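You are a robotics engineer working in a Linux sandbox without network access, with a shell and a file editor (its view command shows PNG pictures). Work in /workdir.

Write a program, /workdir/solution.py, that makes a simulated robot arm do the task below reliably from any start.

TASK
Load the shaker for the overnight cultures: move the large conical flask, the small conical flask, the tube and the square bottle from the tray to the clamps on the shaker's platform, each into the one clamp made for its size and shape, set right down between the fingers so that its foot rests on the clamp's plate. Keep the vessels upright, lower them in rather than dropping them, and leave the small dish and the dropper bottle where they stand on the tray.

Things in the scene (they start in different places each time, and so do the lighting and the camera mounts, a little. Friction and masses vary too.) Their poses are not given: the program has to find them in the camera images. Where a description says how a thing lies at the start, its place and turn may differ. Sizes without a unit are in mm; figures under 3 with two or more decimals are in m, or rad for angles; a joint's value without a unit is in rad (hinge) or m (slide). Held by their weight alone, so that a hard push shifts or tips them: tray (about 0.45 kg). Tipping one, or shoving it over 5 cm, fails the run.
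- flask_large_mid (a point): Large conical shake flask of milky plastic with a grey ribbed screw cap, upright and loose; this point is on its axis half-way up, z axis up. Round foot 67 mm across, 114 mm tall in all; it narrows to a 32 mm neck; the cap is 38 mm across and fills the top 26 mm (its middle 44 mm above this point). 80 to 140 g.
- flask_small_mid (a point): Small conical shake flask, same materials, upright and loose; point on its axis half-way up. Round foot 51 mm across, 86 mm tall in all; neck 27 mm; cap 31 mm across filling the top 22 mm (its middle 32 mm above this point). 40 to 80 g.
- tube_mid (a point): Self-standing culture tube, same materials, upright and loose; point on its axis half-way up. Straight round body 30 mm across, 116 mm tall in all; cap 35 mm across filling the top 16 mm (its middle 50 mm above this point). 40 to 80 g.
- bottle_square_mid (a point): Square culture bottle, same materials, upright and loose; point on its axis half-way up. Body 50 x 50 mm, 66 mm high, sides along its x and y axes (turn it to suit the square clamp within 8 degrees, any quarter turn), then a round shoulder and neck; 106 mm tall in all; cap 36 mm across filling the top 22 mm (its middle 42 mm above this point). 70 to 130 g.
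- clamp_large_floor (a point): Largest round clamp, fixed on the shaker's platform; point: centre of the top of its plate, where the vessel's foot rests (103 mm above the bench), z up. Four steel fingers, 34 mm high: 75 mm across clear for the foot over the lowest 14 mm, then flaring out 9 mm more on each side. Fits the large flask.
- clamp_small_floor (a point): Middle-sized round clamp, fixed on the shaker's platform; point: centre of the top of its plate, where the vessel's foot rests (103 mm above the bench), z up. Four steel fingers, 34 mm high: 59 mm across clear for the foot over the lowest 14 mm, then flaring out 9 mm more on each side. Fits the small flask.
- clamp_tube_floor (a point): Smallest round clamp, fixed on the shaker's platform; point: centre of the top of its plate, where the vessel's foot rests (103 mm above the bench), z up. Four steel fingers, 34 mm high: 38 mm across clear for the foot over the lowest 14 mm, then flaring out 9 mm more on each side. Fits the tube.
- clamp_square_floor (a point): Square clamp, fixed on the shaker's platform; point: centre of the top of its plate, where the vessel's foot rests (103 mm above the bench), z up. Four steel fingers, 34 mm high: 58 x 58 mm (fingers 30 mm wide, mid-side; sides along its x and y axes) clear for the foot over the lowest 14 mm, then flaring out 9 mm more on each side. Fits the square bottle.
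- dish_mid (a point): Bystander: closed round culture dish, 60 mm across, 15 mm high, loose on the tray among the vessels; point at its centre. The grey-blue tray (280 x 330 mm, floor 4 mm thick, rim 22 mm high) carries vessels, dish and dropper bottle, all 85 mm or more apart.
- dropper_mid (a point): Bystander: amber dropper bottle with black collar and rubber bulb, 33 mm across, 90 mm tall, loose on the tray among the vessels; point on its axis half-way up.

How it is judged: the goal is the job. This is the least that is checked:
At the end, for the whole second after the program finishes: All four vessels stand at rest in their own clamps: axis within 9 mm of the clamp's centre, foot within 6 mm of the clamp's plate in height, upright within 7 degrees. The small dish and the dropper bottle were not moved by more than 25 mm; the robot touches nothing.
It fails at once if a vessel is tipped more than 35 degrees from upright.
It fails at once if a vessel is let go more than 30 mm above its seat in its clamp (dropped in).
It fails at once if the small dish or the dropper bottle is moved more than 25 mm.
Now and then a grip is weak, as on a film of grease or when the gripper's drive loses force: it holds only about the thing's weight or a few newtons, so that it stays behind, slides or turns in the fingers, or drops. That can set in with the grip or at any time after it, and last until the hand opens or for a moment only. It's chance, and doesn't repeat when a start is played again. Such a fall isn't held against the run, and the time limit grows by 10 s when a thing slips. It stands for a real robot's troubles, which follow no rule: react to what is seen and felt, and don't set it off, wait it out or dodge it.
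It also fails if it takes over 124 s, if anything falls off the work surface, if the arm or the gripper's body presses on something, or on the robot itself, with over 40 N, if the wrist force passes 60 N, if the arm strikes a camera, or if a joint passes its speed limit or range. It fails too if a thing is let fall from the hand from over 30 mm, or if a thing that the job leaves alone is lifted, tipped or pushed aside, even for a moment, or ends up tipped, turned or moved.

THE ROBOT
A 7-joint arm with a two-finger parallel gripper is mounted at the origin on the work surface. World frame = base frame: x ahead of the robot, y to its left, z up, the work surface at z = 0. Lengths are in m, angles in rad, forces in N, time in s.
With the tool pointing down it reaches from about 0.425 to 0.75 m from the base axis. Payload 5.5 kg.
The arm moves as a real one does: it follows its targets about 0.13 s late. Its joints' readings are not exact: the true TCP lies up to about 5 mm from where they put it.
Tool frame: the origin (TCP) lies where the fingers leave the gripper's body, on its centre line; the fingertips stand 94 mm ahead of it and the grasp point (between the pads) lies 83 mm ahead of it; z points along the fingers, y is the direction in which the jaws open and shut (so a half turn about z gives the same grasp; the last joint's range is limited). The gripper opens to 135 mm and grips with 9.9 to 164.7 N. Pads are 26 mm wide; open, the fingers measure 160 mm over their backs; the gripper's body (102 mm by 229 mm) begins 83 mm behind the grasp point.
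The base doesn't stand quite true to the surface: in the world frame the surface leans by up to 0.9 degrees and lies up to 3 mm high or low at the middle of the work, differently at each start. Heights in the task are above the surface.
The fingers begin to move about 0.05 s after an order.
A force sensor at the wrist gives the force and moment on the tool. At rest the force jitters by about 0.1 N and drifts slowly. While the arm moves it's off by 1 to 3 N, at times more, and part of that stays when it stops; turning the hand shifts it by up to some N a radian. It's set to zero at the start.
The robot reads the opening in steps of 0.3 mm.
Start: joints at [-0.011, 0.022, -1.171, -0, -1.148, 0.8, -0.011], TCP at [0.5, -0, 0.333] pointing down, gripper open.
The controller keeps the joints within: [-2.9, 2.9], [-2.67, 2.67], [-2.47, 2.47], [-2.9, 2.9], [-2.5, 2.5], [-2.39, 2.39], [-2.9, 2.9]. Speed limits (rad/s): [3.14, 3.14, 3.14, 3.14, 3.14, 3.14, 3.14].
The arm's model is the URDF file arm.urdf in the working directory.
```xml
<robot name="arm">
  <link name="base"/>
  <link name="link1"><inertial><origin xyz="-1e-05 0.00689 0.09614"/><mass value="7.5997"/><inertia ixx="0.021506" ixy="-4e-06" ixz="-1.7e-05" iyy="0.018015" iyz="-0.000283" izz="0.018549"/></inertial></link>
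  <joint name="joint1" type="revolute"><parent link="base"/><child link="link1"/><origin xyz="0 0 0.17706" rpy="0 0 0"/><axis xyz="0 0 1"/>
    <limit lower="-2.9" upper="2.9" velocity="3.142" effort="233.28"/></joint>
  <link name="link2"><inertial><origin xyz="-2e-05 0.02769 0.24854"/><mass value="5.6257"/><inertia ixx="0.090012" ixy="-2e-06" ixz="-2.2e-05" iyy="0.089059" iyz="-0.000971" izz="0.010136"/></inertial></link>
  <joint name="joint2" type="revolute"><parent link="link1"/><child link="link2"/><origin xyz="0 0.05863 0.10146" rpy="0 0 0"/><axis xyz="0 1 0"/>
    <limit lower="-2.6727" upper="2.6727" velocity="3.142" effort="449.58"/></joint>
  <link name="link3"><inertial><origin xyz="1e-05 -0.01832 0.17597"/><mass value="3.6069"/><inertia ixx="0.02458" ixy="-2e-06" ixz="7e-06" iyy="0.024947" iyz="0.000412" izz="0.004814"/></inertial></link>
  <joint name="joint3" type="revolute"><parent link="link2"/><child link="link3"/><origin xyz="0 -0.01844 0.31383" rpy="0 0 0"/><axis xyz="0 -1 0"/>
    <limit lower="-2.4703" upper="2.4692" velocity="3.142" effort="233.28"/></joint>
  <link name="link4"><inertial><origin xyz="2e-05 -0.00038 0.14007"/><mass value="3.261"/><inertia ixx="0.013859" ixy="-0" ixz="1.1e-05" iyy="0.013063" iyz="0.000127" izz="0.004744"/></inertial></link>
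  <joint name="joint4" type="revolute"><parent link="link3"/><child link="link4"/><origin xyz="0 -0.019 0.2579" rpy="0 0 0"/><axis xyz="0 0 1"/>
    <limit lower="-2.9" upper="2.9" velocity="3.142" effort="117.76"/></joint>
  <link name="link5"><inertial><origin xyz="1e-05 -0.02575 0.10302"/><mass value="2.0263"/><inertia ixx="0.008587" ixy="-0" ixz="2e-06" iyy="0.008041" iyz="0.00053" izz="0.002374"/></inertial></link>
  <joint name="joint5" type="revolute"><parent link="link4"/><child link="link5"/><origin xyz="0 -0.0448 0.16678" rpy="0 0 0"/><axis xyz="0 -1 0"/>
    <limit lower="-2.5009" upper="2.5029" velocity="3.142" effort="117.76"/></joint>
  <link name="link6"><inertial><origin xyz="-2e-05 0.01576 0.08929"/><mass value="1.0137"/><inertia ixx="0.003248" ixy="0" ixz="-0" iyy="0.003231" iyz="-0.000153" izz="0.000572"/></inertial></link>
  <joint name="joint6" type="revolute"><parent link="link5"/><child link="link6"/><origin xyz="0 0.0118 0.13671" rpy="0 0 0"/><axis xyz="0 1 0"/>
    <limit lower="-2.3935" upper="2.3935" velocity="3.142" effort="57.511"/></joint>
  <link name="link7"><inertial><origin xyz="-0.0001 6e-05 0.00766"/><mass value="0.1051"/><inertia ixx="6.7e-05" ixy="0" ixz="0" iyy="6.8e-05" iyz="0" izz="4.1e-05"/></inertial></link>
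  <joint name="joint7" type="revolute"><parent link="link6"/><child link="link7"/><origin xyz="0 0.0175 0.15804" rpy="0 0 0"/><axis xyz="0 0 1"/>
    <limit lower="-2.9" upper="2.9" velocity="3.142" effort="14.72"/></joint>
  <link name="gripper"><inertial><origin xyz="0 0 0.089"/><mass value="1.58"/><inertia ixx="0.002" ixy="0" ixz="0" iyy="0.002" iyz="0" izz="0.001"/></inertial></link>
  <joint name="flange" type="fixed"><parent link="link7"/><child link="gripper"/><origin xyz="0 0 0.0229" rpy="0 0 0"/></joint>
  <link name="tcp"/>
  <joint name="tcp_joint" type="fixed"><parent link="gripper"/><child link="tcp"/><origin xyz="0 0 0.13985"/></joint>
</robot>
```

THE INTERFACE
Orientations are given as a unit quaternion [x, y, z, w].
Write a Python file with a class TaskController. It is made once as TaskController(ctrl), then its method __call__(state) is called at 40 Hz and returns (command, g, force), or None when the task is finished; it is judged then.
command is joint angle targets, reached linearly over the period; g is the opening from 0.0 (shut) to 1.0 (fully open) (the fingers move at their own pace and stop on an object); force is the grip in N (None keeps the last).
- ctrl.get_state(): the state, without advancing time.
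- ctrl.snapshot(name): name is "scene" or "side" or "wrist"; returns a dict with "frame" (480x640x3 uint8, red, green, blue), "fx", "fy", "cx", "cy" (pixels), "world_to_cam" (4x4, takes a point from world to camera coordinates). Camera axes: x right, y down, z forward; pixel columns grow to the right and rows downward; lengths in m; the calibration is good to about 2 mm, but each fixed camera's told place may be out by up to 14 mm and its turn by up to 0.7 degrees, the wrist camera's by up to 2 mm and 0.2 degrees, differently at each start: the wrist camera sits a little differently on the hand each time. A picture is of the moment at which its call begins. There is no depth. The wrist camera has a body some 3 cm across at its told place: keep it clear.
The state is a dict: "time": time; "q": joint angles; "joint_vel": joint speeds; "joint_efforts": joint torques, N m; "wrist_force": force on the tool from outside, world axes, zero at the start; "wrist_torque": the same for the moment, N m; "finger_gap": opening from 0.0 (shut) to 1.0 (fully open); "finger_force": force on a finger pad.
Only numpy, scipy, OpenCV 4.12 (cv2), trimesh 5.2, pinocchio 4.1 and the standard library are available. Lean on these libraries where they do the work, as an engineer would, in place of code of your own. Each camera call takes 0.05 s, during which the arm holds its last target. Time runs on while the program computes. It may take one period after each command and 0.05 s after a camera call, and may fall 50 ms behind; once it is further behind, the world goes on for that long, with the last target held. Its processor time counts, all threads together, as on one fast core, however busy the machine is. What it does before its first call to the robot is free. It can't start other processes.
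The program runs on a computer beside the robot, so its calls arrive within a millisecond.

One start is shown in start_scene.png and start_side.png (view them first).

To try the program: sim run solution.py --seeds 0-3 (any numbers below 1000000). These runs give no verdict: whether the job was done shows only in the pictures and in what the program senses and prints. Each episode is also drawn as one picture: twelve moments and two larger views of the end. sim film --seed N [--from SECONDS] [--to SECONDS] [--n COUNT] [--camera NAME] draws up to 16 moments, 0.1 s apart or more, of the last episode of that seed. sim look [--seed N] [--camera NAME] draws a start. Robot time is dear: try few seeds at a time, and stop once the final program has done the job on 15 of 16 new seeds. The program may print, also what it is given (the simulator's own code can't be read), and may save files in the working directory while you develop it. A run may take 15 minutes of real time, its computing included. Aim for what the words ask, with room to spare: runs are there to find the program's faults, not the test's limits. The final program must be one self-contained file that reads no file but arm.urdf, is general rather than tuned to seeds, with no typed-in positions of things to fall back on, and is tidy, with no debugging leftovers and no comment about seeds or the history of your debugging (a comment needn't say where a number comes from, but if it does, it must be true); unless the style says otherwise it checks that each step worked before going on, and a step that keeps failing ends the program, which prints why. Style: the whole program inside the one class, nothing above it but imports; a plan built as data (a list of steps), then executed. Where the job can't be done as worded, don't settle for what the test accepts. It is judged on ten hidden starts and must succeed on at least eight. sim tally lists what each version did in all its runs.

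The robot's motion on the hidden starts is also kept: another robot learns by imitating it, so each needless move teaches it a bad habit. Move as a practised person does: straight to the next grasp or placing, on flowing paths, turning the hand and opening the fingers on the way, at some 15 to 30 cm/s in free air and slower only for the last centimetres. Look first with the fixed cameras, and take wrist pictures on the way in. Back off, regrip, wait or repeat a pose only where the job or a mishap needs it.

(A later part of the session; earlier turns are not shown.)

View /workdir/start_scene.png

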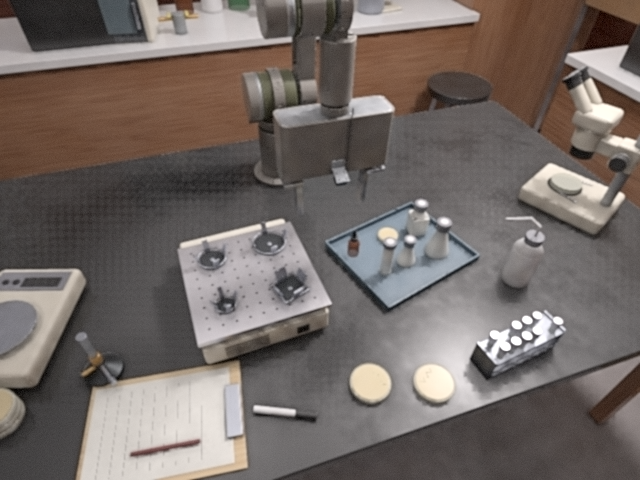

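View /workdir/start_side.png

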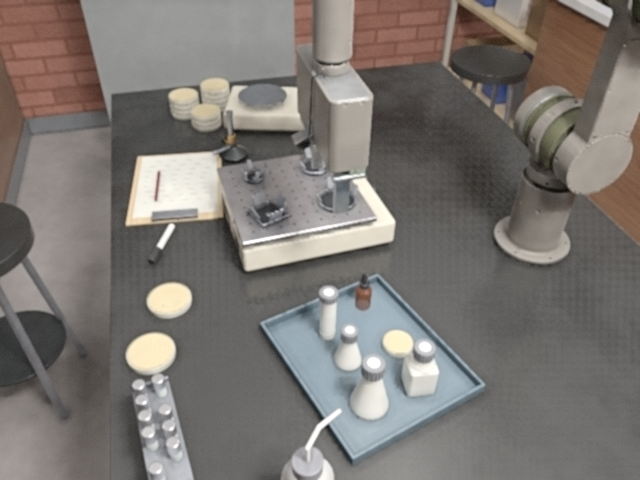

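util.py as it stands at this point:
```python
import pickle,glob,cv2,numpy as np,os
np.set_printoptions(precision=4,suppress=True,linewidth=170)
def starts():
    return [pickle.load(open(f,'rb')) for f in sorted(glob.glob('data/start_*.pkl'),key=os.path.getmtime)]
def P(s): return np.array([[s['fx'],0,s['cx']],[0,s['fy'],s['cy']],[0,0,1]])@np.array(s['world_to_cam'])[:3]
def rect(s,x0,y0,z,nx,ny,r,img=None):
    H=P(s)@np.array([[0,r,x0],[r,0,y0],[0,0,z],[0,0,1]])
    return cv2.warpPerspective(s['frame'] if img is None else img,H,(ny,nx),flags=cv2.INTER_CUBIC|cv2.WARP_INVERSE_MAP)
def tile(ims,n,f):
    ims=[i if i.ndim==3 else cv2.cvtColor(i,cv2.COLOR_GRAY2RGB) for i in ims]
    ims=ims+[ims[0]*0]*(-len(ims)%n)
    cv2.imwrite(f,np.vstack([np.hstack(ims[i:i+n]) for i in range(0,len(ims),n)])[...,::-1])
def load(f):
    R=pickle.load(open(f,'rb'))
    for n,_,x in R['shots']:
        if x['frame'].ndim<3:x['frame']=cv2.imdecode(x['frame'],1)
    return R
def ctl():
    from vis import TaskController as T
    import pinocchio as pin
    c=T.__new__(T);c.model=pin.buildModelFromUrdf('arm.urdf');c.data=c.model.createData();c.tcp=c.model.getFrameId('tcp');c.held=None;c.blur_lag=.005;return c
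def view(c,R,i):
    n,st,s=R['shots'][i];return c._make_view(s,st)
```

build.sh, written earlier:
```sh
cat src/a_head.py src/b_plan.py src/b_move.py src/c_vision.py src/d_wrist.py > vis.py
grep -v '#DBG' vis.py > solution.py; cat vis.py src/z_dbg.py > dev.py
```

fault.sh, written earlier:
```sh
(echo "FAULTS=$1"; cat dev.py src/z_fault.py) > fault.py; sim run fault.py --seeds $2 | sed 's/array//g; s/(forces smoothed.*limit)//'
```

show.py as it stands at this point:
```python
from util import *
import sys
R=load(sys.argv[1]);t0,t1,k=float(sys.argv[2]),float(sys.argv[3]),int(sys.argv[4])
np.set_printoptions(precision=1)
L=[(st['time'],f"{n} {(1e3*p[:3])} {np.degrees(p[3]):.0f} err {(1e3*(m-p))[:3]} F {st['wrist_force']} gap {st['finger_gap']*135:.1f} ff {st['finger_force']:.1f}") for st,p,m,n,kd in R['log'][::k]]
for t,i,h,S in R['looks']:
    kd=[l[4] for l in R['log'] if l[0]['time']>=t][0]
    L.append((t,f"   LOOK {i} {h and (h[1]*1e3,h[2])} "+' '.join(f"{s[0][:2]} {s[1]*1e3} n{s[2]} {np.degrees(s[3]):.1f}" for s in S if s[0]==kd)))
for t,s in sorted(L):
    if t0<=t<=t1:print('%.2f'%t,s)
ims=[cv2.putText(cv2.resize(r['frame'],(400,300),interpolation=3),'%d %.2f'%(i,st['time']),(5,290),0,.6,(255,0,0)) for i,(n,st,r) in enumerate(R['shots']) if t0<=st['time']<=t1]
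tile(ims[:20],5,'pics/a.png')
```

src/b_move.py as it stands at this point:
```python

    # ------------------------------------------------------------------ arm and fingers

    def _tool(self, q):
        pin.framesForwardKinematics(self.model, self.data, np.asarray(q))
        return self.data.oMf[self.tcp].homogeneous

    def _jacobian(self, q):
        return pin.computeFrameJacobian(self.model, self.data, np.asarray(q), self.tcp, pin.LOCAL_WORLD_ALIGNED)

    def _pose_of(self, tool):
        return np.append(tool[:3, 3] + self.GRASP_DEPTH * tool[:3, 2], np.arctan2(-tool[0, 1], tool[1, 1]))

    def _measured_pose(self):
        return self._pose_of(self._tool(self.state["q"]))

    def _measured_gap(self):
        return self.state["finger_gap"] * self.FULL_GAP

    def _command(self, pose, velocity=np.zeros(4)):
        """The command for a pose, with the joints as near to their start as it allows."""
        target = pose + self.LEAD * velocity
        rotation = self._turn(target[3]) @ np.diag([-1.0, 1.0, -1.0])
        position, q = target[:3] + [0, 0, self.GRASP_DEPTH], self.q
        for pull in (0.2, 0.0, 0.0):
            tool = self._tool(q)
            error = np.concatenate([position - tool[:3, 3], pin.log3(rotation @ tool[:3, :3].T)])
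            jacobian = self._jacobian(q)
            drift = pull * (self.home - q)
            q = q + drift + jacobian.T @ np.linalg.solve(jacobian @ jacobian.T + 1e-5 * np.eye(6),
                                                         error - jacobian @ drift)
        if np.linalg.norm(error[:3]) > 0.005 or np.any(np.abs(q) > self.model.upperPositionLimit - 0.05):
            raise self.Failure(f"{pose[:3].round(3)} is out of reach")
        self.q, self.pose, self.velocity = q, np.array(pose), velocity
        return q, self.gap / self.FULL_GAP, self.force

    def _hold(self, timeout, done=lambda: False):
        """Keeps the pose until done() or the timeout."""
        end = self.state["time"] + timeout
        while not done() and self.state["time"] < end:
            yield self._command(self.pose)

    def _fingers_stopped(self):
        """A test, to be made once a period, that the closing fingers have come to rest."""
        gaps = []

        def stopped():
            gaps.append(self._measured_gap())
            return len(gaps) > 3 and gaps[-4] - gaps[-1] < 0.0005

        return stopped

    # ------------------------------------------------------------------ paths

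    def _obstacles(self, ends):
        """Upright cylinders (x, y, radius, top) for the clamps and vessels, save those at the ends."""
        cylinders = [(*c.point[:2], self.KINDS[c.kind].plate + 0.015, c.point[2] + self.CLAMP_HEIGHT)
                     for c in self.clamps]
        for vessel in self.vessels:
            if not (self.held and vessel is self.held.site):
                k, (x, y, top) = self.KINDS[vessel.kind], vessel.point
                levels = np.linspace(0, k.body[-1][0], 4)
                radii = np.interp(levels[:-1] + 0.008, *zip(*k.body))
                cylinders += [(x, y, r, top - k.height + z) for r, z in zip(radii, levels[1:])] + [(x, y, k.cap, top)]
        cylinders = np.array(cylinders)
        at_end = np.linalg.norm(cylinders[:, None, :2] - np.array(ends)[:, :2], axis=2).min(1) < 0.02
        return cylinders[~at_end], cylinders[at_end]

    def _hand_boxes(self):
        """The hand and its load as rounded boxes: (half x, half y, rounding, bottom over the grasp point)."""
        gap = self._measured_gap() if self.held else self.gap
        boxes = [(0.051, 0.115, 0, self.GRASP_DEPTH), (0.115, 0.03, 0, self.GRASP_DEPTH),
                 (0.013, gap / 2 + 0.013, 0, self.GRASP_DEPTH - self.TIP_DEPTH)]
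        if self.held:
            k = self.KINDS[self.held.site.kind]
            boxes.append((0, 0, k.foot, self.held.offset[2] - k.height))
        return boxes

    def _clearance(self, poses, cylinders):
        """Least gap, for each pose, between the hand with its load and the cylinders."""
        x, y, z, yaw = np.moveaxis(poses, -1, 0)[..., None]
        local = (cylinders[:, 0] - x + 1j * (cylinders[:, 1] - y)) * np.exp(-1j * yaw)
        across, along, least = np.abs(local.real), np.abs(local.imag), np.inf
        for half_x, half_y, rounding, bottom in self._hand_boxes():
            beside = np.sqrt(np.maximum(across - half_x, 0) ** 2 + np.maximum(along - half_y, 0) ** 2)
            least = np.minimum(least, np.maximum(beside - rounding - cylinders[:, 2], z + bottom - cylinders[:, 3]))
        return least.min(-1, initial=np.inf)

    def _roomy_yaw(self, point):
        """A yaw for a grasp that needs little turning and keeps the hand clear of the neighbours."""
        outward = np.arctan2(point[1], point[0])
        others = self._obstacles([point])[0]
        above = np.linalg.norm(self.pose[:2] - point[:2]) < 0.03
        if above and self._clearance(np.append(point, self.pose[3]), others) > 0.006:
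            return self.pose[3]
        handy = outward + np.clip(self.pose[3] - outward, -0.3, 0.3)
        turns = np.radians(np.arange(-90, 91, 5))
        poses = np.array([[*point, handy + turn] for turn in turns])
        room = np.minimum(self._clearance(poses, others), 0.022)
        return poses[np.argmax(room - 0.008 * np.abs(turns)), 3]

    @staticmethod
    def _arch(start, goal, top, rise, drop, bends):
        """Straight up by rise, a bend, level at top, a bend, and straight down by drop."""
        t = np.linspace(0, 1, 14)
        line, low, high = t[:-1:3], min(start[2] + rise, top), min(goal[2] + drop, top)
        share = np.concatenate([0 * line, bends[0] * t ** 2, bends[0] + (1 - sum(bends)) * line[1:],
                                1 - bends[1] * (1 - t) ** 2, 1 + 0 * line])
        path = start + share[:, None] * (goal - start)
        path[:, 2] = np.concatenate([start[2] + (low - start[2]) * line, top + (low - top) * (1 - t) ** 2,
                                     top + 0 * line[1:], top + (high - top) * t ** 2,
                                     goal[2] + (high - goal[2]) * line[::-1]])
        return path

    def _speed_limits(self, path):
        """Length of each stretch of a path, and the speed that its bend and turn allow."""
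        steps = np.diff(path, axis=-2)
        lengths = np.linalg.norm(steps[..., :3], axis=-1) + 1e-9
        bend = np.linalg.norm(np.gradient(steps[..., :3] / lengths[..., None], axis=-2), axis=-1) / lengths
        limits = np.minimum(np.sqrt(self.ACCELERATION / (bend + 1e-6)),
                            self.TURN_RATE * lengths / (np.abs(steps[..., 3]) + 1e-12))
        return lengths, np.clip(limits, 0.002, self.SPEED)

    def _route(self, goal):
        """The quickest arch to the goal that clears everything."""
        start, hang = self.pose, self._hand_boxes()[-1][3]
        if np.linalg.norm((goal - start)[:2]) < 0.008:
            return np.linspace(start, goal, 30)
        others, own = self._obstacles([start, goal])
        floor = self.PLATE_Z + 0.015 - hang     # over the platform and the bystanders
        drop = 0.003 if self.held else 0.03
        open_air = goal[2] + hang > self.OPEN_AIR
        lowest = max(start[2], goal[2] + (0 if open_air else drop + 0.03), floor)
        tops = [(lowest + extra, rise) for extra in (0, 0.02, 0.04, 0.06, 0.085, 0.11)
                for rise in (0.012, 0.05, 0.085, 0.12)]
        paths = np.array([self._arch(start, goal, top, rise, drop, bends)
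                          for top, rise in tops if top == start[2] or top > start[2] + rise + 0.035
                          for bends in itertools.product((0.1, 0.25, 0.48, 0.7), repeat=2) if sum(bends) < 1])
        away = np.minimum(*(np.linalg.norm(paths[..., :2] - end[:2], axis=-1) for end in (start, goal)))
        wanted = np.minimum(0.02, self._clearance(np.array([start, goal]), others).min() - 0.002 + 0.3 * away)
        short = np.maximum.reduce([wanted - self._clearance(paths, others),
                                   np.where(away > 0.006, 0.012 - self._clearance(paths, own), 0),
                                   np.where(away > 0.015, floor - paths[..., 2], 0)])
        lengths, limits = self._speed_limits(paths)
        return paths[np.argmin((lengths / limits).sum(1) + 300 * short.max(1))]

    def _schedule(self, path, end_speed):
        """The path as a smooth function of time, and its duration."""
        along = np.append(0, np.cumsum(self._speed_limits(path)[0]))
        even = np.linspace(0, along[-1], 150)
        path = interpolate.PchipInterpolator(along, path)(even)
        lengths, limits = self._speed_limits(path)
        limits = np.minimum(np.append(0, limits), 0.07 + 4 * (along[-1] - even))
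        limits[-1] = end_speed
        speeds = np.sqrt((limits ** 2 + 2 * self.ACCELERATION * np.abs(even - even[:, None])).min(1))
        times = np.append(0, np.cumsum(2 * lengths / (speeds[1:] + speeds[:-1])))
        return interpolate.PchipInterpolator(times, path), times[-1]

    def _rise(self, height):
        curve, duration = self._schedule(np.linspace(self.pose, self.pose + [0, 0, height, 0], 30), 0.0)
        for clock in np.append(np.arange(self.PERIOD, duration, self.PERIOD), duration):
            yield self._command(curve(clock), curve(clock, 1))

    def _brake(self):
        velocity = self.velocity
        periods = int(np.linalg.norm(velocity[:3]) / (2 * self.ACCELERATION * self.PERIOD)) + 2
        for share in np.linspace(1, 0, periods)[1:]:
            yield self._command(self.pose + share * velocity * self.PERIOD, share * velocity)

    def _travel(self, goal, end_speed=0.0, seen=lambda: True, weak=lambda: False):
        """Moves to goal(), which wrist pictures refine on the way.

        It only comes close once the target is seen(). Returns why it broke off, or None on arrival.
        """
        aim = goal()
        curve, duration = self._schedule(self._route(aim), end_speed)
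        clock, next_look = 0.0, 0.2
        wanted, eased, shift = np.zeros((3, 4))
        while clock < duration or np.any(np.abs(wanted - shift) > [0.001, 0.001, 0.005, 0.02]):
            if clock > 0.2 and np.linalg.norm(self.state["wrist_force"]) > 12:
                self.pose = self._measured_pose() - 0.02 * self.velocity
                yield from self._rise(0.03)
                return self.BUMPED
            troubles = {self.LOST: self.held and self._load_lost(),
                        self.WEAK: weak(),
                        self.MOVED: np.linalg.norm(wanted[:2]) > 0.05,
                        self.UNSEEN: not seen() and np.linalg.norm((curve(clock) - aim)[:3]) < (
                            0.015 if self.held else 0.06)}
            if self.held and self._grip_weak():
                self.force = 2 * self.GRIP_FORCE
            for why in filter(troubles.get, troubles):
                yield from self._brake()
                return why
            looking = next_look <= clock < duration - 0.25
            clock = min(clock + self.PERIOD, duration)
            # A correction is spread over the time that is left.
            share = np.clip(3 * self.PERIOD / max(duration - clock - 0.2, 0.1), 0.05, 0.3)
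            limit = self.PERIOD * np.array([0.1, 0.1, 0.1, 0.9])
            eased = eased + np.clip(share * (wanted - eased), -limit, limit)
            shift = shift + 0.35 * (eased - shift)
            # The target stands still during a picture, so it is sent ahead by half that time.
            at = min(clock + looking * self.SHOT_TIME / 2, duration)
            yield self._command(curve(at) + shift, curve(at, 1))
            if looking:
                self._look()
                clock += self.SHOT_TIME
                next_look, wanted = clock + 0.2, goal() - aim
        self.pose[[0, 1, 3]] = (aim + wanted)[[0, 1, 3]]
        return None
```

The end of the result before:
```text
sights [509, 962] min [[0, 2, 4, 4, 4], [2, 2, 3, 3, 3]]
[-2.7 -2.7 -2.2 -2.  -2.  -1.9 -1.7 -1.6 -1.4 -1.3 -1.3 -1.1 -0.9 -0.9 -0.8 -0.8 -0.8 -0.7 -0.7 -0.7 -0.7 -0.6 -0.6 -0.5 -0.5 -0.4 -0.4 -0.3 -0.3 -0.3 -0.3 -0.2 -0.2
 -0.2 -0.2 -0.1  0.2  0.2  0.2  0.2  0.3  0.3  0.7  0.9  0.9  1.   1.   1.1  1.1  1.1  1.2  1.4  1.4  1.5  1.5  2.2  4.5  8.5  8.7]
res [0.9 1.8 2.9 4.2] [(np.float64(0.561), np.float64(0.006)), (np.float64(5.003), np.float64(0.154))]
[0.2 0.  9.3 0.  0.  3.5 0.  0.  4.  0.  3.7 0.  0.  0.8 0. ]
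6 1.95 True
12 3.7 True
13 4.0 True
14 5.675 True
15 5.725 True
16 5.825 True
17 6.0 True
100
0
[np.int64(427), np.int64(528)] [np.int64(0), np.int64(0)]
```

```bash
cd /workdir; cat > t8.py <<'E'
from util import *
D=starts();d=D[2]
for a,b in(((502,211),(346,405)),((531,222),(328,461))):
  X=cv2.triangulatePoints(P(d['scene']),P(d['side']),np.array(a,float),np.array(b,float));print((X[:3]/X[3]).T)
ims=[]
for i,d in enumerate(D):
    c=ctl();V=[c._make_view(d[n],d['state']) for n in('scene','side')]
    c._find_platform(V[0]);c._find_tray(V);c._find_clamps(V);c._find_vessels(V)
    if c.tray.point[1]<0.2:continue
    ctr=np.array([.6,.42,.21]);im=c._top_view(V[0],d['scene']['frame'],ctr,.24,.0015)
    for s in c.vessels:
        c.pose=np.array([.5,0,.25,0]);c.gap=.06;y=c._roomy_yaw(s.point-[0,0,.013])
        cv2.polylines(im,[((c._rectangle(s.point,(.102,.229),y)-ctr)[:,:2]/.0015+160).astype(np.int32)],True,(255,0,0))
    ims.append(cv2.putText(im,str(i),(2,20),0,.7,(255,255,0)))
tile(ims,5,'pics/a.png')
E
python3 t8.py
```

View /workdir/pics/a.png

```text
[[0.5947 0.4373 0.1674]]
[[0.6392 0.4979 0.1502]]
```

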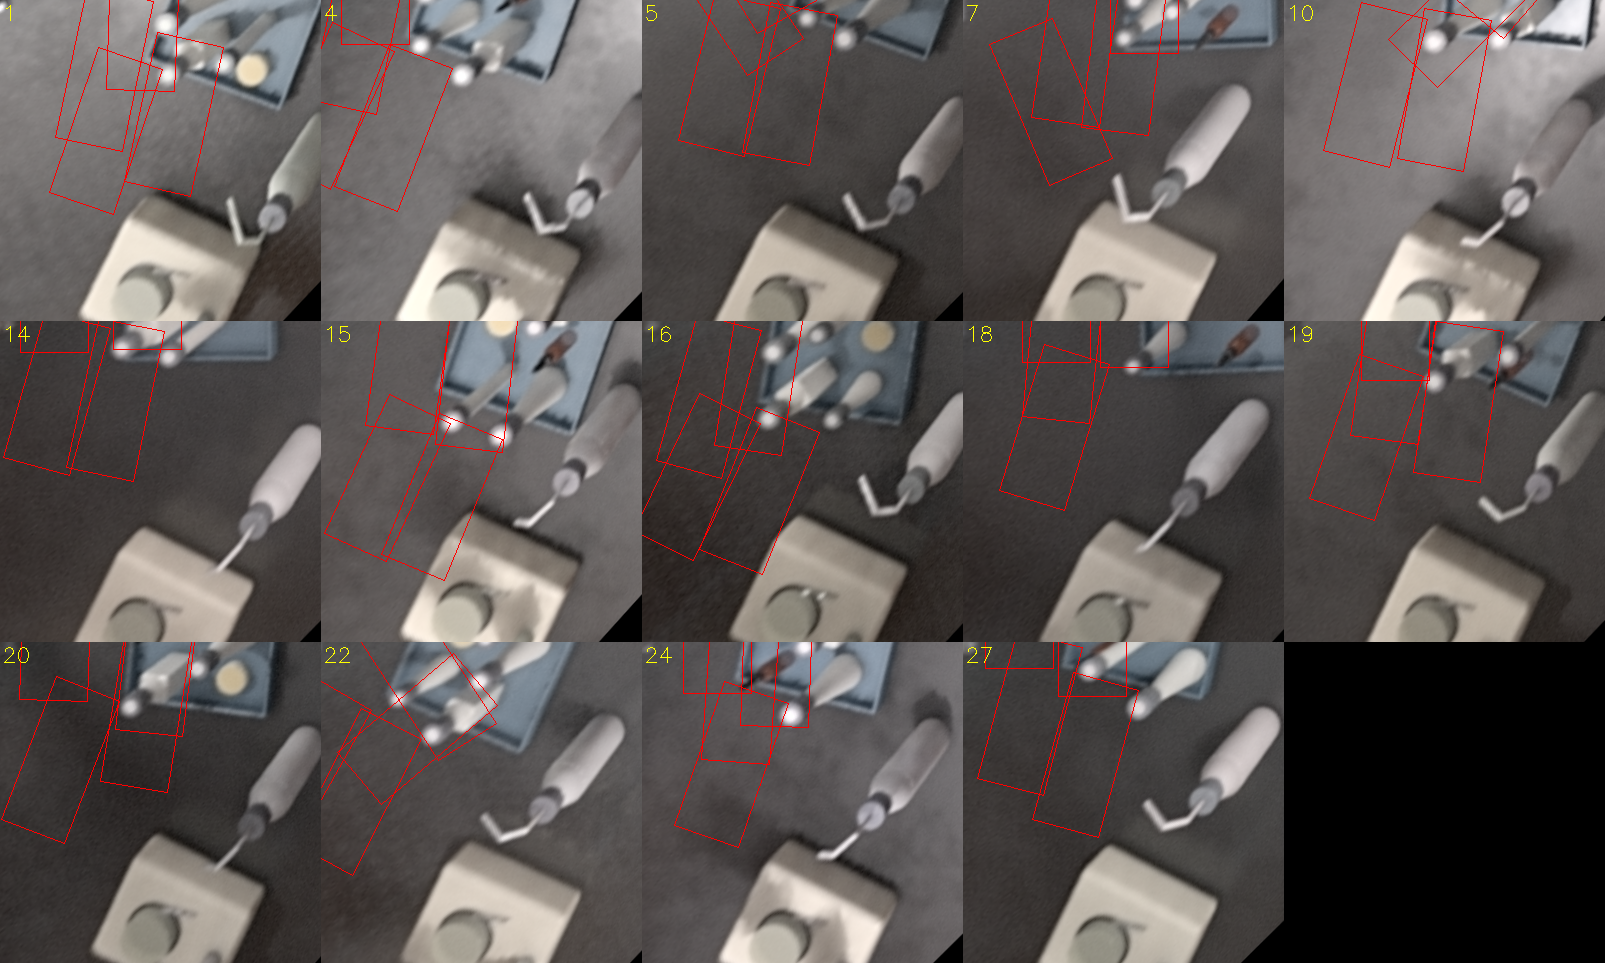

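```bash
cd /workdir; sed -i 's/outward, -0.3, 0.3)/outward, -0.2, 0.2)/' src/b_move.py; sh build.sh; (sh fault.sh "['nocap',(0.006,0.005),'weak1','noclamp']" 11; sim run dev.py --seeds 15-17 | sed 's/(forces smoothed.*limit)//') | tee o.txt | grep -v drawn
```

```bash
cd /workdir; sed -n 1,530p solution.py | cut -c1-130; awk 'length>120{print FILENAME":"NR}' solution.py
```

```text
seed 11: ran (37.45 s, 0.38 s of it while the program computed)
  peaks : {'wrist_N': 7.29, 'joint_speed': 0.28}
  printed:
    {'small flask': 'nocap', 'large flask': (0.006, 0.005), 'tube': 'weak1', 'square bottle': 'noclamp'}
    1.9 s, small flask: the wrist camera has not seen the target; trying again
       check small flask [-209.8 -508.3] -95.5 lag 0.0074
       lower 2.5 [-0.6 -0.6  4.5]
       check small flask [ 1.4 -0.2] -1.2 lag 0.0092
       lower 0.2 [-2.2 -0.1  6.1]
       check large flask [2.4 4.4] 0.9 lag 0.01
    20.4 s, tube: the grip is weak; trying again
       lower -0.0 [0.2 0.2 2.5]
       check tube [-229.9 -453. ] -96.7 lag 0.01
       lower 0.8 [-0.5  0.2  5. ]
       check tube [0.6 0.3] -0.5 lag 0.0099
    31.1 s, square bottle: the wrist camera has not seen the target; trying again
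       lower -5.6 [-0.4  0.7  2.3]
       check square bottle [-2.4  2.5] -5.7 lag 0.0098
    All four vessels stand in their clamps.
    data/run_1867808.pkl
1 run
seed 15: ran (33.86 s, 0.38 s of it while the program computed)
  peaks : {'wrist_N': 13.45, 'joint_speed': 0.26}
  printed:
    4.5 s, large flask: the wrist camera has not seen the target; trying again
       lower 1.5 [-1.3  0.2  5.7]
       check large flask [-0.4  0.8] 1.2 lag 0.0122
    11.6 s, small flask: the grip is weak; trying again
       lower -1.2 [ 0.2 -0.5  0.3]
       check small flask [-210.9 -576.4] -110.5 lag 0.0132
       lower -0.6 [-1.3  0.6  5.7]
       check small flask [-1.   0.7] 1.9 lag 0.0113
       lower -2.0 [ 0.2 -0.9  6.4]
       check tube [-0.9 -0.1] -1.4 lag 0.0124
       lower 0.1 [0.3 0.7 5.8]
       check square bottle [0.1 0. ] -1.8 lag 0.0124
    All four vessels stand in their clamps.
    data/run_1911616.pkl
seed 16: ran (33.44 s, 0.37 s of it while the program computed)
  peaks : {'wrist_N': 8.52, 'joint_speed': 0.26}
  printed:
       lower 1.1 [-0.2  1.4  5.7]
       check small flask [0.3 1. ] -1.1 lag 0.0003
       lower 0.1 [ 0.  -0.6  5.8]
       check tube [-0.2 -0.5] -2.1 lag 0.0002
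       lower 0.1 [-1.1  1.2  6.4]
       check large flask [-0.   0.2] -0.5 lag 0.0002
       lower 1.6 [1.4 0.1 5.1]
       check square bottle [1.3 0.5] 0.8 lag 0.0
    All four vessels stand in their clamps.
    data/run_1871863.pkl
seed 17: ran (29.42 s, 0.3 s of it while the program computed)
  peaks : {'wrist_N': 7.24, 'joint_speed': 0.21}
  printed:
       lower -0.8 [-0.9  0.2  4.1]
       check square bottle [-1.5  0.4] -1.4 lag 0.0008
       lower 2.1 [-1.2  0.8  6.4]
       check small flask [0.7 0.7] 1.0 lag 0.0004
       lower -0.2 [-0.1 -0.   1.9]
       check tube [-0.5 -0.2] -1.9 lag 0.0001
       lower 2.4 [-0.9  0.6  4.6]
       check large flask [0.9 0.6] 0.7 lag 0.0001
    All four vessels stand in their clamps.
    data/run_1884619.pkl
3 run
```

```text
import itertools
from types import SimpleNamespace

import cv2
import numpy as np
import pinocchio as pin
from scipy import interpolate, ndimage, optimize


class TaskController:
    """Moves four culture vessels from the tray into their clamps on the shaker.

    The fixed cameras give the layout. Wrist pictures taken on the way refine it, from the
    white disc on each cap and the screw in the middle of each clamp. Each vessel is held by
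    its cap and lowered until the wrist feels the plate.

    A pose is (x, y, z, yaw) of the grasp point, with the tool pointing down.
    """

    class Failure(Exception):
        """The job cannot go on."""

    # body: (height, radius) rings from the foot up; plate: half-width of the clamp's plate.
    KINDS = {
        "large flask": SimpleNamespace(height=0.114, foot=0.0335, cap=0.019, cap_height=0.026, plate=0.040,
                                       body=((0, 0.032), (0.008, 0.0335), (0.076, 0.016))),
        "small flask": SimpleNamespace(height=0.086, foot=0.0255, cap=0.0155, cap_height=0.022, plate=0.032,
                                       body=((0, 0.024), (0.006, 0.0255), (0.056, 0.0135))),
        "tube": SimpleNamespace(height=0.116, foot=0.015, cap=0.0175, cap_height=0.016, plate=0.0215,
                                body=((0, 0.015), (0.100, 0.015))),
        "square bottle": SimpleNamespace(height=0.106, foot=0.0354, cap=0.018, cap_height=0.022, plate=0.0315,
                                         body=((0, 0.0345), (0.066, 0.0345))),
    }
    SQUARE = "square bottle"
    DISC_SHARE = 0.56                   # white disc's share of the cap's width
    SCREW_RADIUS, SCREW_HEIGHT = 0.005, 0.001
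    TRAY_SIZE, TRAY_FLOOR, TRAY_RIM = (0.280, 0.330), 0.004, 0.022
    PLATFORM_SIZE, CLAMP_PITCH = 0.300, 0.152
    PLATE_Z, CLAMP_HEIGHT = 0.103, 0.034
    QUARTER = np.radians(np.arange(0, 90, 3))   # turns tried for the square things

    GRASP_DEPTH, TIP_DEPTH, FULL_GAP = 0.083, 0.094, 0.135
    JAW_ROOM = 0.012                    # between each open pad and the cap
    GRIP_FORCE = 20.0                   # light enough that a jammed vessel slides in the fingers
    GRIP_DEPTH = 0.013                  # of the grasp point, below the top of the cap
    PERIOD, SHOT_TIME = 0.025, 0.05
    BLUR_LAG = 0.003                    # first guess of how late a moving camera sees things
    LEAD = 0.1                          # targets run this long ahead, against the arm's lag
    SPEED, ACCELERATION, TURN_RATE = 0.27, 0.8, 1.3
    ENTRY_HEIGHT, ENTRY_SPEED = 0.042, 0.07     # where, and how fast, the foot comes to the clamp
    OPEN_AIR = 0.23                     # above every vessel, even a loaded one
    SEAT_TOLERANCE = 0.007              # a foot caught on a clamp's fingers stops 14 mm up or more
    TRIES = 5

    LOST = "it slipped out of the fingers"
    WEAK = "the grip is weak"
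    BUMPED = "the hand met something"
    UNSEEN = "the wrist camera has not seen the target"
    MOVED = "the target is not where it first seemed to be"

    def __init__(self, ctrl):
        cv2.setNumThreads(1)
        self.ctrl = ctrl
        self.model = pin.buildModelFromUrdf("arm.urdf")
        self.data = self.model.createData()
        self.tcp = self.model.getFrameId("tcp")
        self.state = ctrl.get_state()
        self.home = np.array(self.state["q"])
        self.q, self.pose, self.gap = self.home, self._measured_pose(), self.FULL_GAP
        self.velocity, self.force = np.zeros(4), self.GRIP_FORCE
        self.held, self.blur_lag = None, self.BLUR_LAG
        self.program = self._run()

    def __call__(self, state):
        self.state = state
        return next(self.program, None)

    # ------------------------------------------------------------------ plan

    def _make_plan(self):
        """Steps as (action, vessel). Far clamps come first, so nothing is carried over a loaded one."""
        clamps = sorted(self.clamps, key=lambda clamp: -np.linalg.norm(clamp.point - self.tray.point))
        actions = (self._reach, self._grip, self._carry, self._seat, self._release)
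        return [(action, clamp.kind) for clamp in clamps for action in actions] + [(self._withdraw, None)]

    def _run(self):
        """Executes the plan. A step that fails returns why, and the actions that make up for it."""
        try:
            self._survey()
            plan, setbacks = self._make_plan(), []
            while plan:
                action, kind = plan.pop(0)
                if kind and self._vessel(kind).loaded:
                    continue
                trouble = yield from action(kind)
                if trouble:
                    why, remedies = trouble
                    setbacks.append(kind)
                    if setbacks.count(kind) > self.TRIES:
                        raise self.Failure(f"the {kind} keeps failing: {why}")
                    print(f"{self.state['time']:.1f} s, {kind}: {why}; trying again")
                    plan[:0] = [(remedy, kind) for remedy in remedies]
            print("All four vessels stand in their clamps.")
        except self.Failure as failure:
            print(f"Stopped: {failure}")

    def _survey(self):
        views = [self._picture("scene"), self._picture("side")]
        self._find_platform(views[0])
        self._find_tray(views)
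        self._find_clamps(views)
        self._find_vessels(views)
        self._look()

    def _vessel(self, kind):
        return next(site for site in self.vessels if site.kind == kind)

    def _clamp(self, kind):
        return next(site for site in self.clamps if site.kind == kind)

    # ------------------------------------------------------------------ steps

    def _reach(self, kind):
        """Brings the open fingers down around the cap."""
        def grasp():
            return self._vessel(kind).point - [0, 0, self.GRIP_DEPTH]

        self.gap = self._opening(kind)
        yaw = self._roomy_yaw(grasp())
        why = yield from self._travel(lambda: np.append(grasp(), yaw), seen=lambda: self._vessel(kind).sights)
        if why:
            return why, [self._reach] if why == self.MOVED else [self._search, self._reach]

    def _grip(self, kind):
        """Closes on the cap, checks its width and notes how the vessel sits in the hand."""
        vessel, k = self._vessel(kind), self.KINDS[kind]
        self.gap, self.force = 0.0, self.GRIP_FORCE
        yield from self._hold(1.0, lambda: self._measured_gap() < 2 * k.cap + self.JAW_ROOM)
        self.pose[2] = self._measured_pose()[2]     # so as not to press the vessel down
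        yield from self._hold(0.5, self._fingers_stopped())
        if abs(self._measured_gap() - 2 * k.cap) > 0.003:
            return "the fingers did not close on its cap", [self._search, self._reach, self._grip]
        self._settle_kind(vessel)
        pose = self._measured_pose()
        self.held = SimpleNamespace(site=vessel, offset=(vessel.point - pose[:3]) @ self._turn(pose[3]) * [1, 0, 1],
                                    turn=self._best_turn(vessel) - pose[3], origin=pose, sighted=False, jammed=False)
        self._watch_load(self._picture("wrist"))

    def _carry(self, kind):
        """Lifts the vessel and brings it over its clamp.

        A grip that weakens near the pick-up is taken afresh; later on the clamp is the nearest safe seat.
        """
        def weak_at_pick_up():
            return self._grip_weak() and np.linalg.norm((self.pose - self.held.origin)[:2]) < 0.02

        x, y, _ = self._clamp(kind).point
        yaw = self._seat_pose(kind, (self.pose[3] + np.arctan2(y, x)) / 2)[3]
        why = yield from self._travel(lambda: self._seat_pose(kind, yaw) + [0, 0, self.ENTRY_HEIGHT, 0],
                                      self.ENTRY_SPEED, lambda: self._clamp(kind).sights, weak_at_pick_up)
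        if why:
            regrip = [self._search, self._reach, self._grip]
            remedies = {self.WEAK: [self._put_back, *regrip], self.LOST: regrip, self.UNSEEN: [self._peek]}
            return why, remedies.get(why, []) + [self._carry]

    def _seat(self, kind):
        """Lowers the vessel into its clamp, and checks that it is the plate that bears it."""
        height = yield from self._lower(self._seat_pose(kind, self.pose[3])[2], self.ENTRY_SPEED, 0.008)
        regrip, again = [self._search, self._reach, self._grip], [self._carry, self._seat]
        if self._load_lost():
            return self.LOST, regrip + again
        if height > self.SEAT_TOLERANCE:
            self._watch_load(self._picture("wrist"))    # it may have slid down in the fingers
            height = self.pose[2] - self._seat_pose(kind, self.pose[3])[2]
        if height > self.SEAT_TOLERANCE:
            yield from self._rise(max(self.ENTRY_HEIGHT + 0.01 - height, 0.01))
            remedies = [self._put_back, *regrip] if self.held.jammed else [self._peek]
            self.held.jammed = True
            return f"it stopped {1000 * height:.0f} mm from the plate", remedies + again

    def _release(self, kind):
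        """Opens the fingers and checks the cap's place. If glare hides the cap, the felt seat has to do."""
        yield from self._let_go(kind)
        sight = self._find_cap(self._picture("wrist"), self._seated_top(kind), kind, 0.03)
        if sight and not self._looks_seated(kind, sight):
            return "it does not stand right in its clamp", [self._search, self._reach, self._grip,
                                                            self._carry, self._seat, self._release]
        self._mark_loaded(kind)

    def _withdraw(self, _):
        """Lifts the hand clear of the last vessel."""
        yield from self._rise(0.06)

    # ------------------------------------------------------------------ remedies

    def _put_back(self, _):
        """Stands the held vessel where it was picked up."""
        origin = self.held.origin
        if np.linalg.norm((self.pose - origin)[:3]) > 0.045:
            yield from self._travel(lambda: origin + [0, 0, 0.035, 0], 0.04)
        yield from self._lower(origin[2], 0.04, 0.001)

    def _search(self, kind):
        """Opens the hand and finds the vessel again: from here if it can, or else from higher up."""
        yield from self._let_go(kind)
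        vessel = self._vessel(kind)
        last = vessel.point.copy()
        for aside in (None, (0.03, 0.0), (0.0, 0.07), (0.0, -0.07)):
            if aside is not None:
                vantage = np.array([*(last[:2] + aside), 0.29, np.arctan2(last[1], last[0])])
                yield from self._travel(lambda: vantage)
            for _ in range(4):
                before, view = vessel.point, self._picture("wrist")
                if self._spot_vessel(view, vessel, last) and np.linalg.norm(vessel.point - before) < 0.002:
                    if self._looks_seated(kind, vessel.sights[0]):
                        self._mark_loaded(kind)
                    return
                yield from self._hold(0.15)
        raise self.Failure(f"the {kind} is nowhere to be seen standing upright")

    def _peek(self, kind):
        """Moves the held vessel aside so that the wrist camera sees its clamp afresh."""
        clamp = self._clamp(kind)
        clamp.sights.clear()
        aside = np.sign(self.platform.point[1] - clamp.point[1]) * 0.075
        vantage = self._seat_pose(kind, self.pose[3]) + [0.02, aside, 0.135, 0]
        yield from self._travel(lambda: vantage)
        self._look()

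    # ------------------------------------------------------------------ handling

    def _opening(self, kind):
        return 2 * (self.KINDS[kind].cap + self.JAW_ROOM)

    def _grip_weak(self):
        return self.state["finger_force"] < 0.6 * self.GRIP_FORCE or self.held.offset[2] < self.GRIP_DEPTH - 0.006

    def _load_lost(self):
        return self._measured_gap() < 1.4 * self.KINDS[self.held.site.kind].cap

    def _seated_top(self, kind):
        return self._clamp(kind).point + [0, 0, self.KINDS[kind].height - self.SCREW_HEIGHT]

    def _seat_pose(self, kind, yaw):
        """The pose that stands the held vessel on its clamp's plate, turned about as yaw."""
        clamp = self._clamp(kind)
        if kind == self.SQUARE:
            yaw += (self._best_turn(clamp) - self.held.turn - yaw + np.pi / 4) % (np.pi / 2) - np.pi / 4
        return np.append(self._seated_top(kind) - self._turn(yaw) @ self.held.offset, yaw)

    def _lower(self, level, speed, overshoot):
        """Lowers the vessel, giving way sideways, until it is borne. Returns the height left over level.

        A weak grip lets a landed vessel slide up unfelt, so the hand goes no more than overshoot past level.
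        """
        unloaded, stalled = np.array(self.state["wrist_force"]), 0.0
        self.force = self.GRIP_FORCE
        while True:
            force = self.state["wrist_force"] - unloaded
            height = self._measured_pose()[2] - level
            push, creeping = np.linalg.norm(force[:2]), height < 0.002
            borne = force[2] > (1.2 if creeping else 3.0)
            stalled += borne * self.PERIOD
            landed = (borne and height < self.SEAT_TOLERANCE) or height < -overshoot
            if landed or stalled > 1.0 or force[2] > 20 or self._load_lost():
                break
            velocity = np.zeros(4)
            speed = np.clip(6 * (height - 0.003), 0.008, speed)
            if max(push, force[2]) < (5.0 if height > 0.03 else 1.8):
                unloaded += (0.02 if creeping else 0.25) * force    # no contact: follow the sensor's drift
                velocity[2] = -speed
            else:
                speed = min(speed, 0.02)
                velocity[:2] = force[:2] / max(push, 1.0) * np.clip(0.005 * (push - 1.0), 0, 0.015)
                velocity[2] = np.clip(0.003 * (force[2] - 6.0), -speed, 0.005)
            yield self._command(self.pose + velocity * self.PERIOD, velocity * [0, 0, 1, 0])
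        self.pose[2] = self._measured_pose()[2] + 0.0005
        yield self._command(self.pose)
        return height

    def _let_go(self, kind):
        if self.held:
            self.held.site.point = self.pose[:3] + self._turn(self.pose[3]) @ self.held.offset
        self.held, self.gap = None, self._opening(kind)
        yield from self._hold(1.0, lambda: self._measured_gap() > self.gap - self.JAW_ROOM)

    def _looks_seated(self, kind, sight):
        """Whether the cap is seen where a seated vessel's must be, and about as large."""
        top = self._seated_top(kind)
        height = self._by_size(sight, self.DISC_SHARE * self.KINDS[kind].cap)[2]
        return np.linalg.norm(self._on_plane(sight, sight.centre, top[2]) - top) < 0.008 and abs(height - top[2]) < 0.012

    def _mark_loaded(self, kind):
        vessel, clamp = self._vessel(kind), self._clamp(kind)
        vessel.point, vessel.loaded, clamp.loaded = self._seated_top(kind), True, True
        self._settle_kind(clamp)

    # ------------------------------------------------------------------ arm and fingers

    def _tool(self, q):
        pin.framesForwardKinematics(self.model, self.data, np.asarray(q))
        return self.data.oMf[self.tcp].homogeneous

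    def _jacobian(self, q):
        return pin.computeFrameJacobian(self.model, self.data, np.asarray(q), self.tcp, pin.LOCAL_WORLD_ALIGNED)

    def _pose_of(self, tool):
        return np.append(tool[:3, 3] + self.GRASP_DEPTH * tool[:3, 2], np.arctan2(-tool[0, 1], tool[1, 1]))

    def _measured_pose(self):
        return self._pose_of(self._tool(self.state["q"]))

    def _measured_gap(self):
        return self.state["finger_gap"] * self.FULL_GAP

    def _command(self, pose, velocity=np.zeros(4)):
        """The command for a pose, with the joints as near to their start as it allows."""
        target = pose + self.LEAD * velocity
        rotation = self._turn(target[3]) @ np.diag([-1.0, 1.0, -1.0])
        position, q = target[:3] + [0, 0, self.GRASP_DEPTH], self.q
        for pull in (0.2, 0.0, 0.0):
            tool = self._tool(q)
            error = np.concatenate([position - tool[:3, 3], pin.log3(rotation @ tool[:3, :3].T)])
            jacobian = self._jacobian(q)
            drift = pull * (self.home - q)
            q = q + drift + jacobian.T @ np.linalg.solve(jacobian @ jacobian.T + 1e-5 * np.eye(6),
                                                         error - jacobian @ drift)
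        if np.linalg.norm(error[:3]) > 0.005 or np.any(np.abs(q) > self.model.upperPositionLimit - 0.05):
            raise self.Failure(f"{pose[:3].round(3)} is out of reach")
        self.q, self.pose, self.velocity = q, np.array(pose), velocity
        return q, self.gap / self.FULL_GAP, self.force

    def _hold(self, timeout, done=lambda: False):
        """Keeps the pose until done() or the timeout."""
        end = self.state["time"] + timeout
        while not done() and self.state["time"] < end:
            yield self._command(self.pose)

    def _fingers_stopped(self):
        """A test, to be made once a period, that the closing fingers have come to rest."""
        gaps = []

        def stopped():
            gaps.append(self._measured_gap())
            return len(gaps) > 3 and gaps[-4] - gaps[-1] < 0.0005

        return stopped

    # ------------------------------------------------------------------ paths

    def _obstacles(self, ends):
        """Upright cylinders (x, y, radius, top) for the clamps and vessels, save those at the ends."""
        cylinders = [(*c.point[:2], self.KINDS[c.kind].plate + 0.015, c.point[2] + self.CLAMP_HEIGHT)
                     for c in self.clamps]
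        for vessel in self.vessels:
            if not (self.held and vessel is self.held.site):
                k, (x, y, top) = self.KINDS[vessel.kind], vessel.point
                levels = np.linspace(0, k.body[-1][0], 4)
                radii = np.interp(levels[:-1] + 0.008, *zip(*k.body))
                cylinders += [(x, y, r, top - k.height + z) for r, z in zip(radii, levels[1:])] + [(x, y, k.cap, top)]
        cylinders = np.array(cylinders)
        at_end = np.linalg.norm(cylinders[:, None, :2] - np.array(ends)[:, :2], axis=2).min(1) < 0.02
        return cylinders[~at_end], cylinders[at_end]

    def _hand_boxes(self):
        """The hand and its load as rounded boxes: (half x, half y, rounding, bottom over the grasp point)."""
        gap = self._measured_gap() if self.held else self.gap
        boxes = [(0.051, 0.115, 0, self.GRASP_DEPTH), (0.115, 0.03, 0, self.GRASP_DEPTH),
                 (0.013, gap / 2 + 0.013, 0, self.GRASP_DEPTH - self.TIP_DEPTH)]
        if self.held:
            k = self.KINDS[self.held.site.kind]
            boxes.append((0, 0, k.foot, self.held.offset[2] - k.height))
        return boxes

    def _clearance(self, poses, cylinders):
        """Least gap, for each pose, between the hand with its load and the cylinders."""
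        x, y, z, yaw = np.moveaxis(poses, -1, 0)[..., None]
        local = (cylinders[:, 0] - x + 1j * (cylinders[:, 1] - y)) * np.exp(-1j * yaw)
        across, along, least = np.abs(local.real), np.abs(local.imag), np.inf
        for half_x, half_y, rounding, bottom in self._hand_boxes():
            beside = np.sqrt(np.maximum(across - half_x, 0) ** 2 + np.maximum(along - half_y, 0) ** 2)
            least = np.minimum(least, np.maximum(beside - rounding - cylinders[:, 2], z + bottom - cylinders[:, 3]))
        return least.min(-1, initial=np.inf)

    def _roomy_yaw(self, point):
        """A yaw for a grasp that needs little turning and keeps the hand clear of the neighbours."""
        outward = np.arctan2(point[1], point[0])
        others = self._obstacles([point])[0]
        above = np.linalg.norm(self.pose[:2] - point[:2]) < 0.03
        if above and self._clearance(np.append(point, self.pose[3]), others) > 0.006:
            return self.pose[3]
        handy = outward + np.clip(self.pose[3] - outward, -0.2, 0.2)
        turns = np.radians(np.arange(-90, 91, 5))
        poses = np.array([[*point, handy + turn] for turn in turns])
        room = np.minimum(self._clearance(poses, others), 0.022)
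        return poses[np.argmax(room - 0.008 * np.abs(turns)), 3]

    @staticmethod
    def _arch(start, goal, top, rise, drop, bends):
        """Straight up by rise, a bend, level at top, a bend, and straight down by drop."""
        t = np.linspace(0, 1, 14)
        line, low, high = t[:-1:3], min(start[2] + rise, top), min(goal[2] + drop, top)
        share = np.concatenate([0 * line, bends[0] * t ** 2, bends[0] + (1 - sum(bends)) * line[1:],
                                1 - bends[1] * (1 - t) ** 2, 1 + 0 * line])
        path = start + share[:, None] * (goal - start)
        path[:, 2] = np.concatenate([start[2] + (low - start[2]) * line, top + (low - top) * (1 - t) ** 2,
                                     top + 0 * line[1:], top + (high - top) * t ** 2,
                                     goal[2] + (high - goal[2]) * line[::-1]])
        return path

    def _speed_limits(self, path):
        """Length of each stretch of a path, and the speed that its bend and turn allow."""
        steps = np.diff(path, axis=-2)
        lengths = np.linalg.norm(steps[..., :3], axis=-1) + 1e-9
        bend = np.linalg.norm(np.gradient(steps[..., :3] / lengths[..., None], axis=-2), axis=-1) / lengths
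        limits = np.minimum(np.sqrt(self.ACCELERATION / (bend + 1e-6)),
                            self.TURN_RATE * lengths / (np.abs(steps[..., 3]) + 1e-12))
        return lengths, np.clip(limits, 0.002, self.SPEED)

    def _route(self, goal):
        """The quickest arch to the goal that clears everything."""
        start, hang = self.pose, self._hand_boxes()[-1][3]
        if np.linalg.norm((goal - start)[:2]) < 0.008:
            return np.linspace(start, goal, 30)
        others, own = self._obstacles([start, goal])
        floor = self.PLATE_Z + 0.015 - hang     # over the platform and the bystanders
        drop = 0.003 if self.held else 0.03
        open_air = goal[2] + hang > self.OPEN_AIR
        lowest = max(start[2], goal[2] + (0 if open_air else drop + 0.03), floor)
        tops = [(lowest + extra, rise) for extra in (0, 0.02, 0.04, 0.06, 0.085, 0.11)
                for rise in (0.012, 0.05, 0.085, 0.12)]
        paths = np.array([self._arch(start, goal, top, rise, drop, bends)
                          for top, rise in tops if top == start[2] or top > start[2] + rise + 0.035
                          for bends in itertools.product((0.1, 0.25, 0.48, 0.7), repeat=2) if sum(bends) < 1])
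        away = np.minimum(*(np.linalg.norm(paths[..., :2] - end[:2], axis=-1) for end in (start, goal)))
        wanted = np.minimum(0.02, self._clearance(np.array([start, goal]), others).min() - 0.002 + 0.3 * away)
        short = np.maximum.reduce([wanted - self._clearance(paths, others),
                                   np.where(away > 0.006, 0.012 - self._clearance(paths, own), 0),
                                   np.where(away > 0.015, floor - paths[..., 2], 0)])
        lengths, limits = self._speed_limits(paths)
        return paths[np.argmin((lengths / limits).sum(1) + 300 * short.max(1))]

    def _schedule(self, path, end_speed):
        """The path as a smooth function of time, and its duration."""
        along = np.append(0, np.cumsum(self._speed_limits(path)[0]))
        even = np.linspace(0, along[-1], 150)
        path = interpolate.PchipInterpolator(along, path)(even)
        lengths, limits = self._speed_limits(path)
        limits = np.minimum(np.append(0, limits), 0.07 + 4 * (along[-1] - even))
        limits[-1] = end_speed
        speeds = np.sqrt((limits ** 2 + 2 * self.ACCELERATION * np.abs(even - even[:, None])).min(1))
        times = np.append(0, np.cumsum(2 * lengths / (speeds[1:] + speeds[:-1])))
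        return interpolate.PchipInterpolator(times, path), times[-1]

    def _rise(self, height):
        curve, duration = self._schedule(np.linspace(self.pose, self.pose + [0, 0, height, 0], 30), 0.0)
        for clock in np.append(np.arange(self.PERIOD, duration, self.PERIOD), duration):
            yield self._command(curve(clock), curve(clock, 1))

    def _brake(self):
        velocity = self.velocity
        periods = int(np.linalg.norm(velocity[:3]) / (2 * self.ACCELERATION * self.PERIOD)) + 2
        for share in np.linspace(1, 0, periods)[1:]:
            yield self._command(self.pose + share * velocity * self.PERIOD, share * velocity)

    def _travel(self, goal, end_speed=0.0, seen=lambda: True, weak=lambda: False):
        """Moves to goal(), which wrist pictures refine on the way.

        It only comes close once the target is seen(). Returns why it broke off, or None on arrival.
        """
        aim = goal()
        curve, duration = self._schedule(self._route(aim), end_speed)
        clock, next_look = 0.0, 0.2
        wanted, eased, shift = np.zeros((3, 4))
        while clock < duration or np.any(np.abs(wanted - shift) > [0.001, 0.001, 0.005, 0.02]):
            if clock > 0.2 and np.linalg.norm(self.state["wrist_force"]) > 12:
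                self.pose = self._measured_pose() - 0.02 * self.velocity
                yield from self._rise(0.03)
                return self.BUMPED
            troubles = {self.LOST: self.held and self._load_lost(),
                        self.WEAK: weak(),
                        self.MOVED: np.linalg.norm(wanted[:2]) > 0.05,
                        self.UNSEEN: not seen() and np.linalg.norm((curve(clock) - aim)[:3]) < (
                            0.015 if self.held else 0.06)}
            if self.held and self._grip_weak():
                self.force = 2 * self.GRIP_FORCE
            for why in filter(troubles.get, troubles):
                yield from self._brake()
                return why
            looking = next_look <= clock < duration - 0.25
            clock = min(clock + self.PERIOD, duration)
            # A correction is spread over the time that is left.
            share = np.clip(3 * self.PERIOD / max(duration - clock - 0.2, 0.1), 0.05, 0.3)
            limit = self.PERIOD * np.array([0.1, 0.1, 0.1, 0.9])
            eased = eased + np.clip(share * (wanted - eased), -limit, limit)
            shift = shift + 0.35 * (eased - shift)
            # The target stands still during a picture, so it is sent ahead by half that time.
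            at = min(clock + looking * self.SHOT_TIME / 2, duration)
            yield self._command(curve(at) + shift, curve(at, 1))
            if looking:
                self._look()
                clock += self.SHOT_TIME
                next_look, wanted = clock + 0.2, goal() - aim
        self.pose[[0, 1, 3]] = (aim + wanted)[[0, 1, 3]]
        return None

    # ------------------------------------------------------------------ camera geometry

    @staticmethod
    def _turn(angle):
        return pin.rpy.rpyToMatrix(0.0, 0.0, float(angle))

    @staticmethod
    def _ring(radius, z, count=16, phase=0.0):
        a = phase + np.arange(count) * 2 * np.pi / count
        return np.column_stack([radius * np.cos(a), radius * np.sin(a), np.full(count, z)])

    def _rectangle(self, centre, size, yaw):
        corners = np.array([[1, 1, 0], [-1, 1, 0], [-1, -1, 0], [1, -1, 0]]) * [size[0] / 2, size[1] / 2, 0]
        return corners @ self._turn(yaw).T + centre

    def _vessel_parts(self, kind, yaw=0.0):
        """The vessel as convex point sets, measured from the centre of its foot."""
        k = self.KINDS[kind]
        count = 4 if kind == self.SQUARE else 16
        return [np.vstack([self._ring(r, z, count, yaw + np.pi / 4) for z, r in k.body]),
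                np.vstack([self._ring(0.85 * k.cap, k.body[-1][0]), self._ring(k.cap, k.height)])]

    @staticmethod
    def _project(view, points):
solution.py:291
solution.py:913
solution.py:923
```

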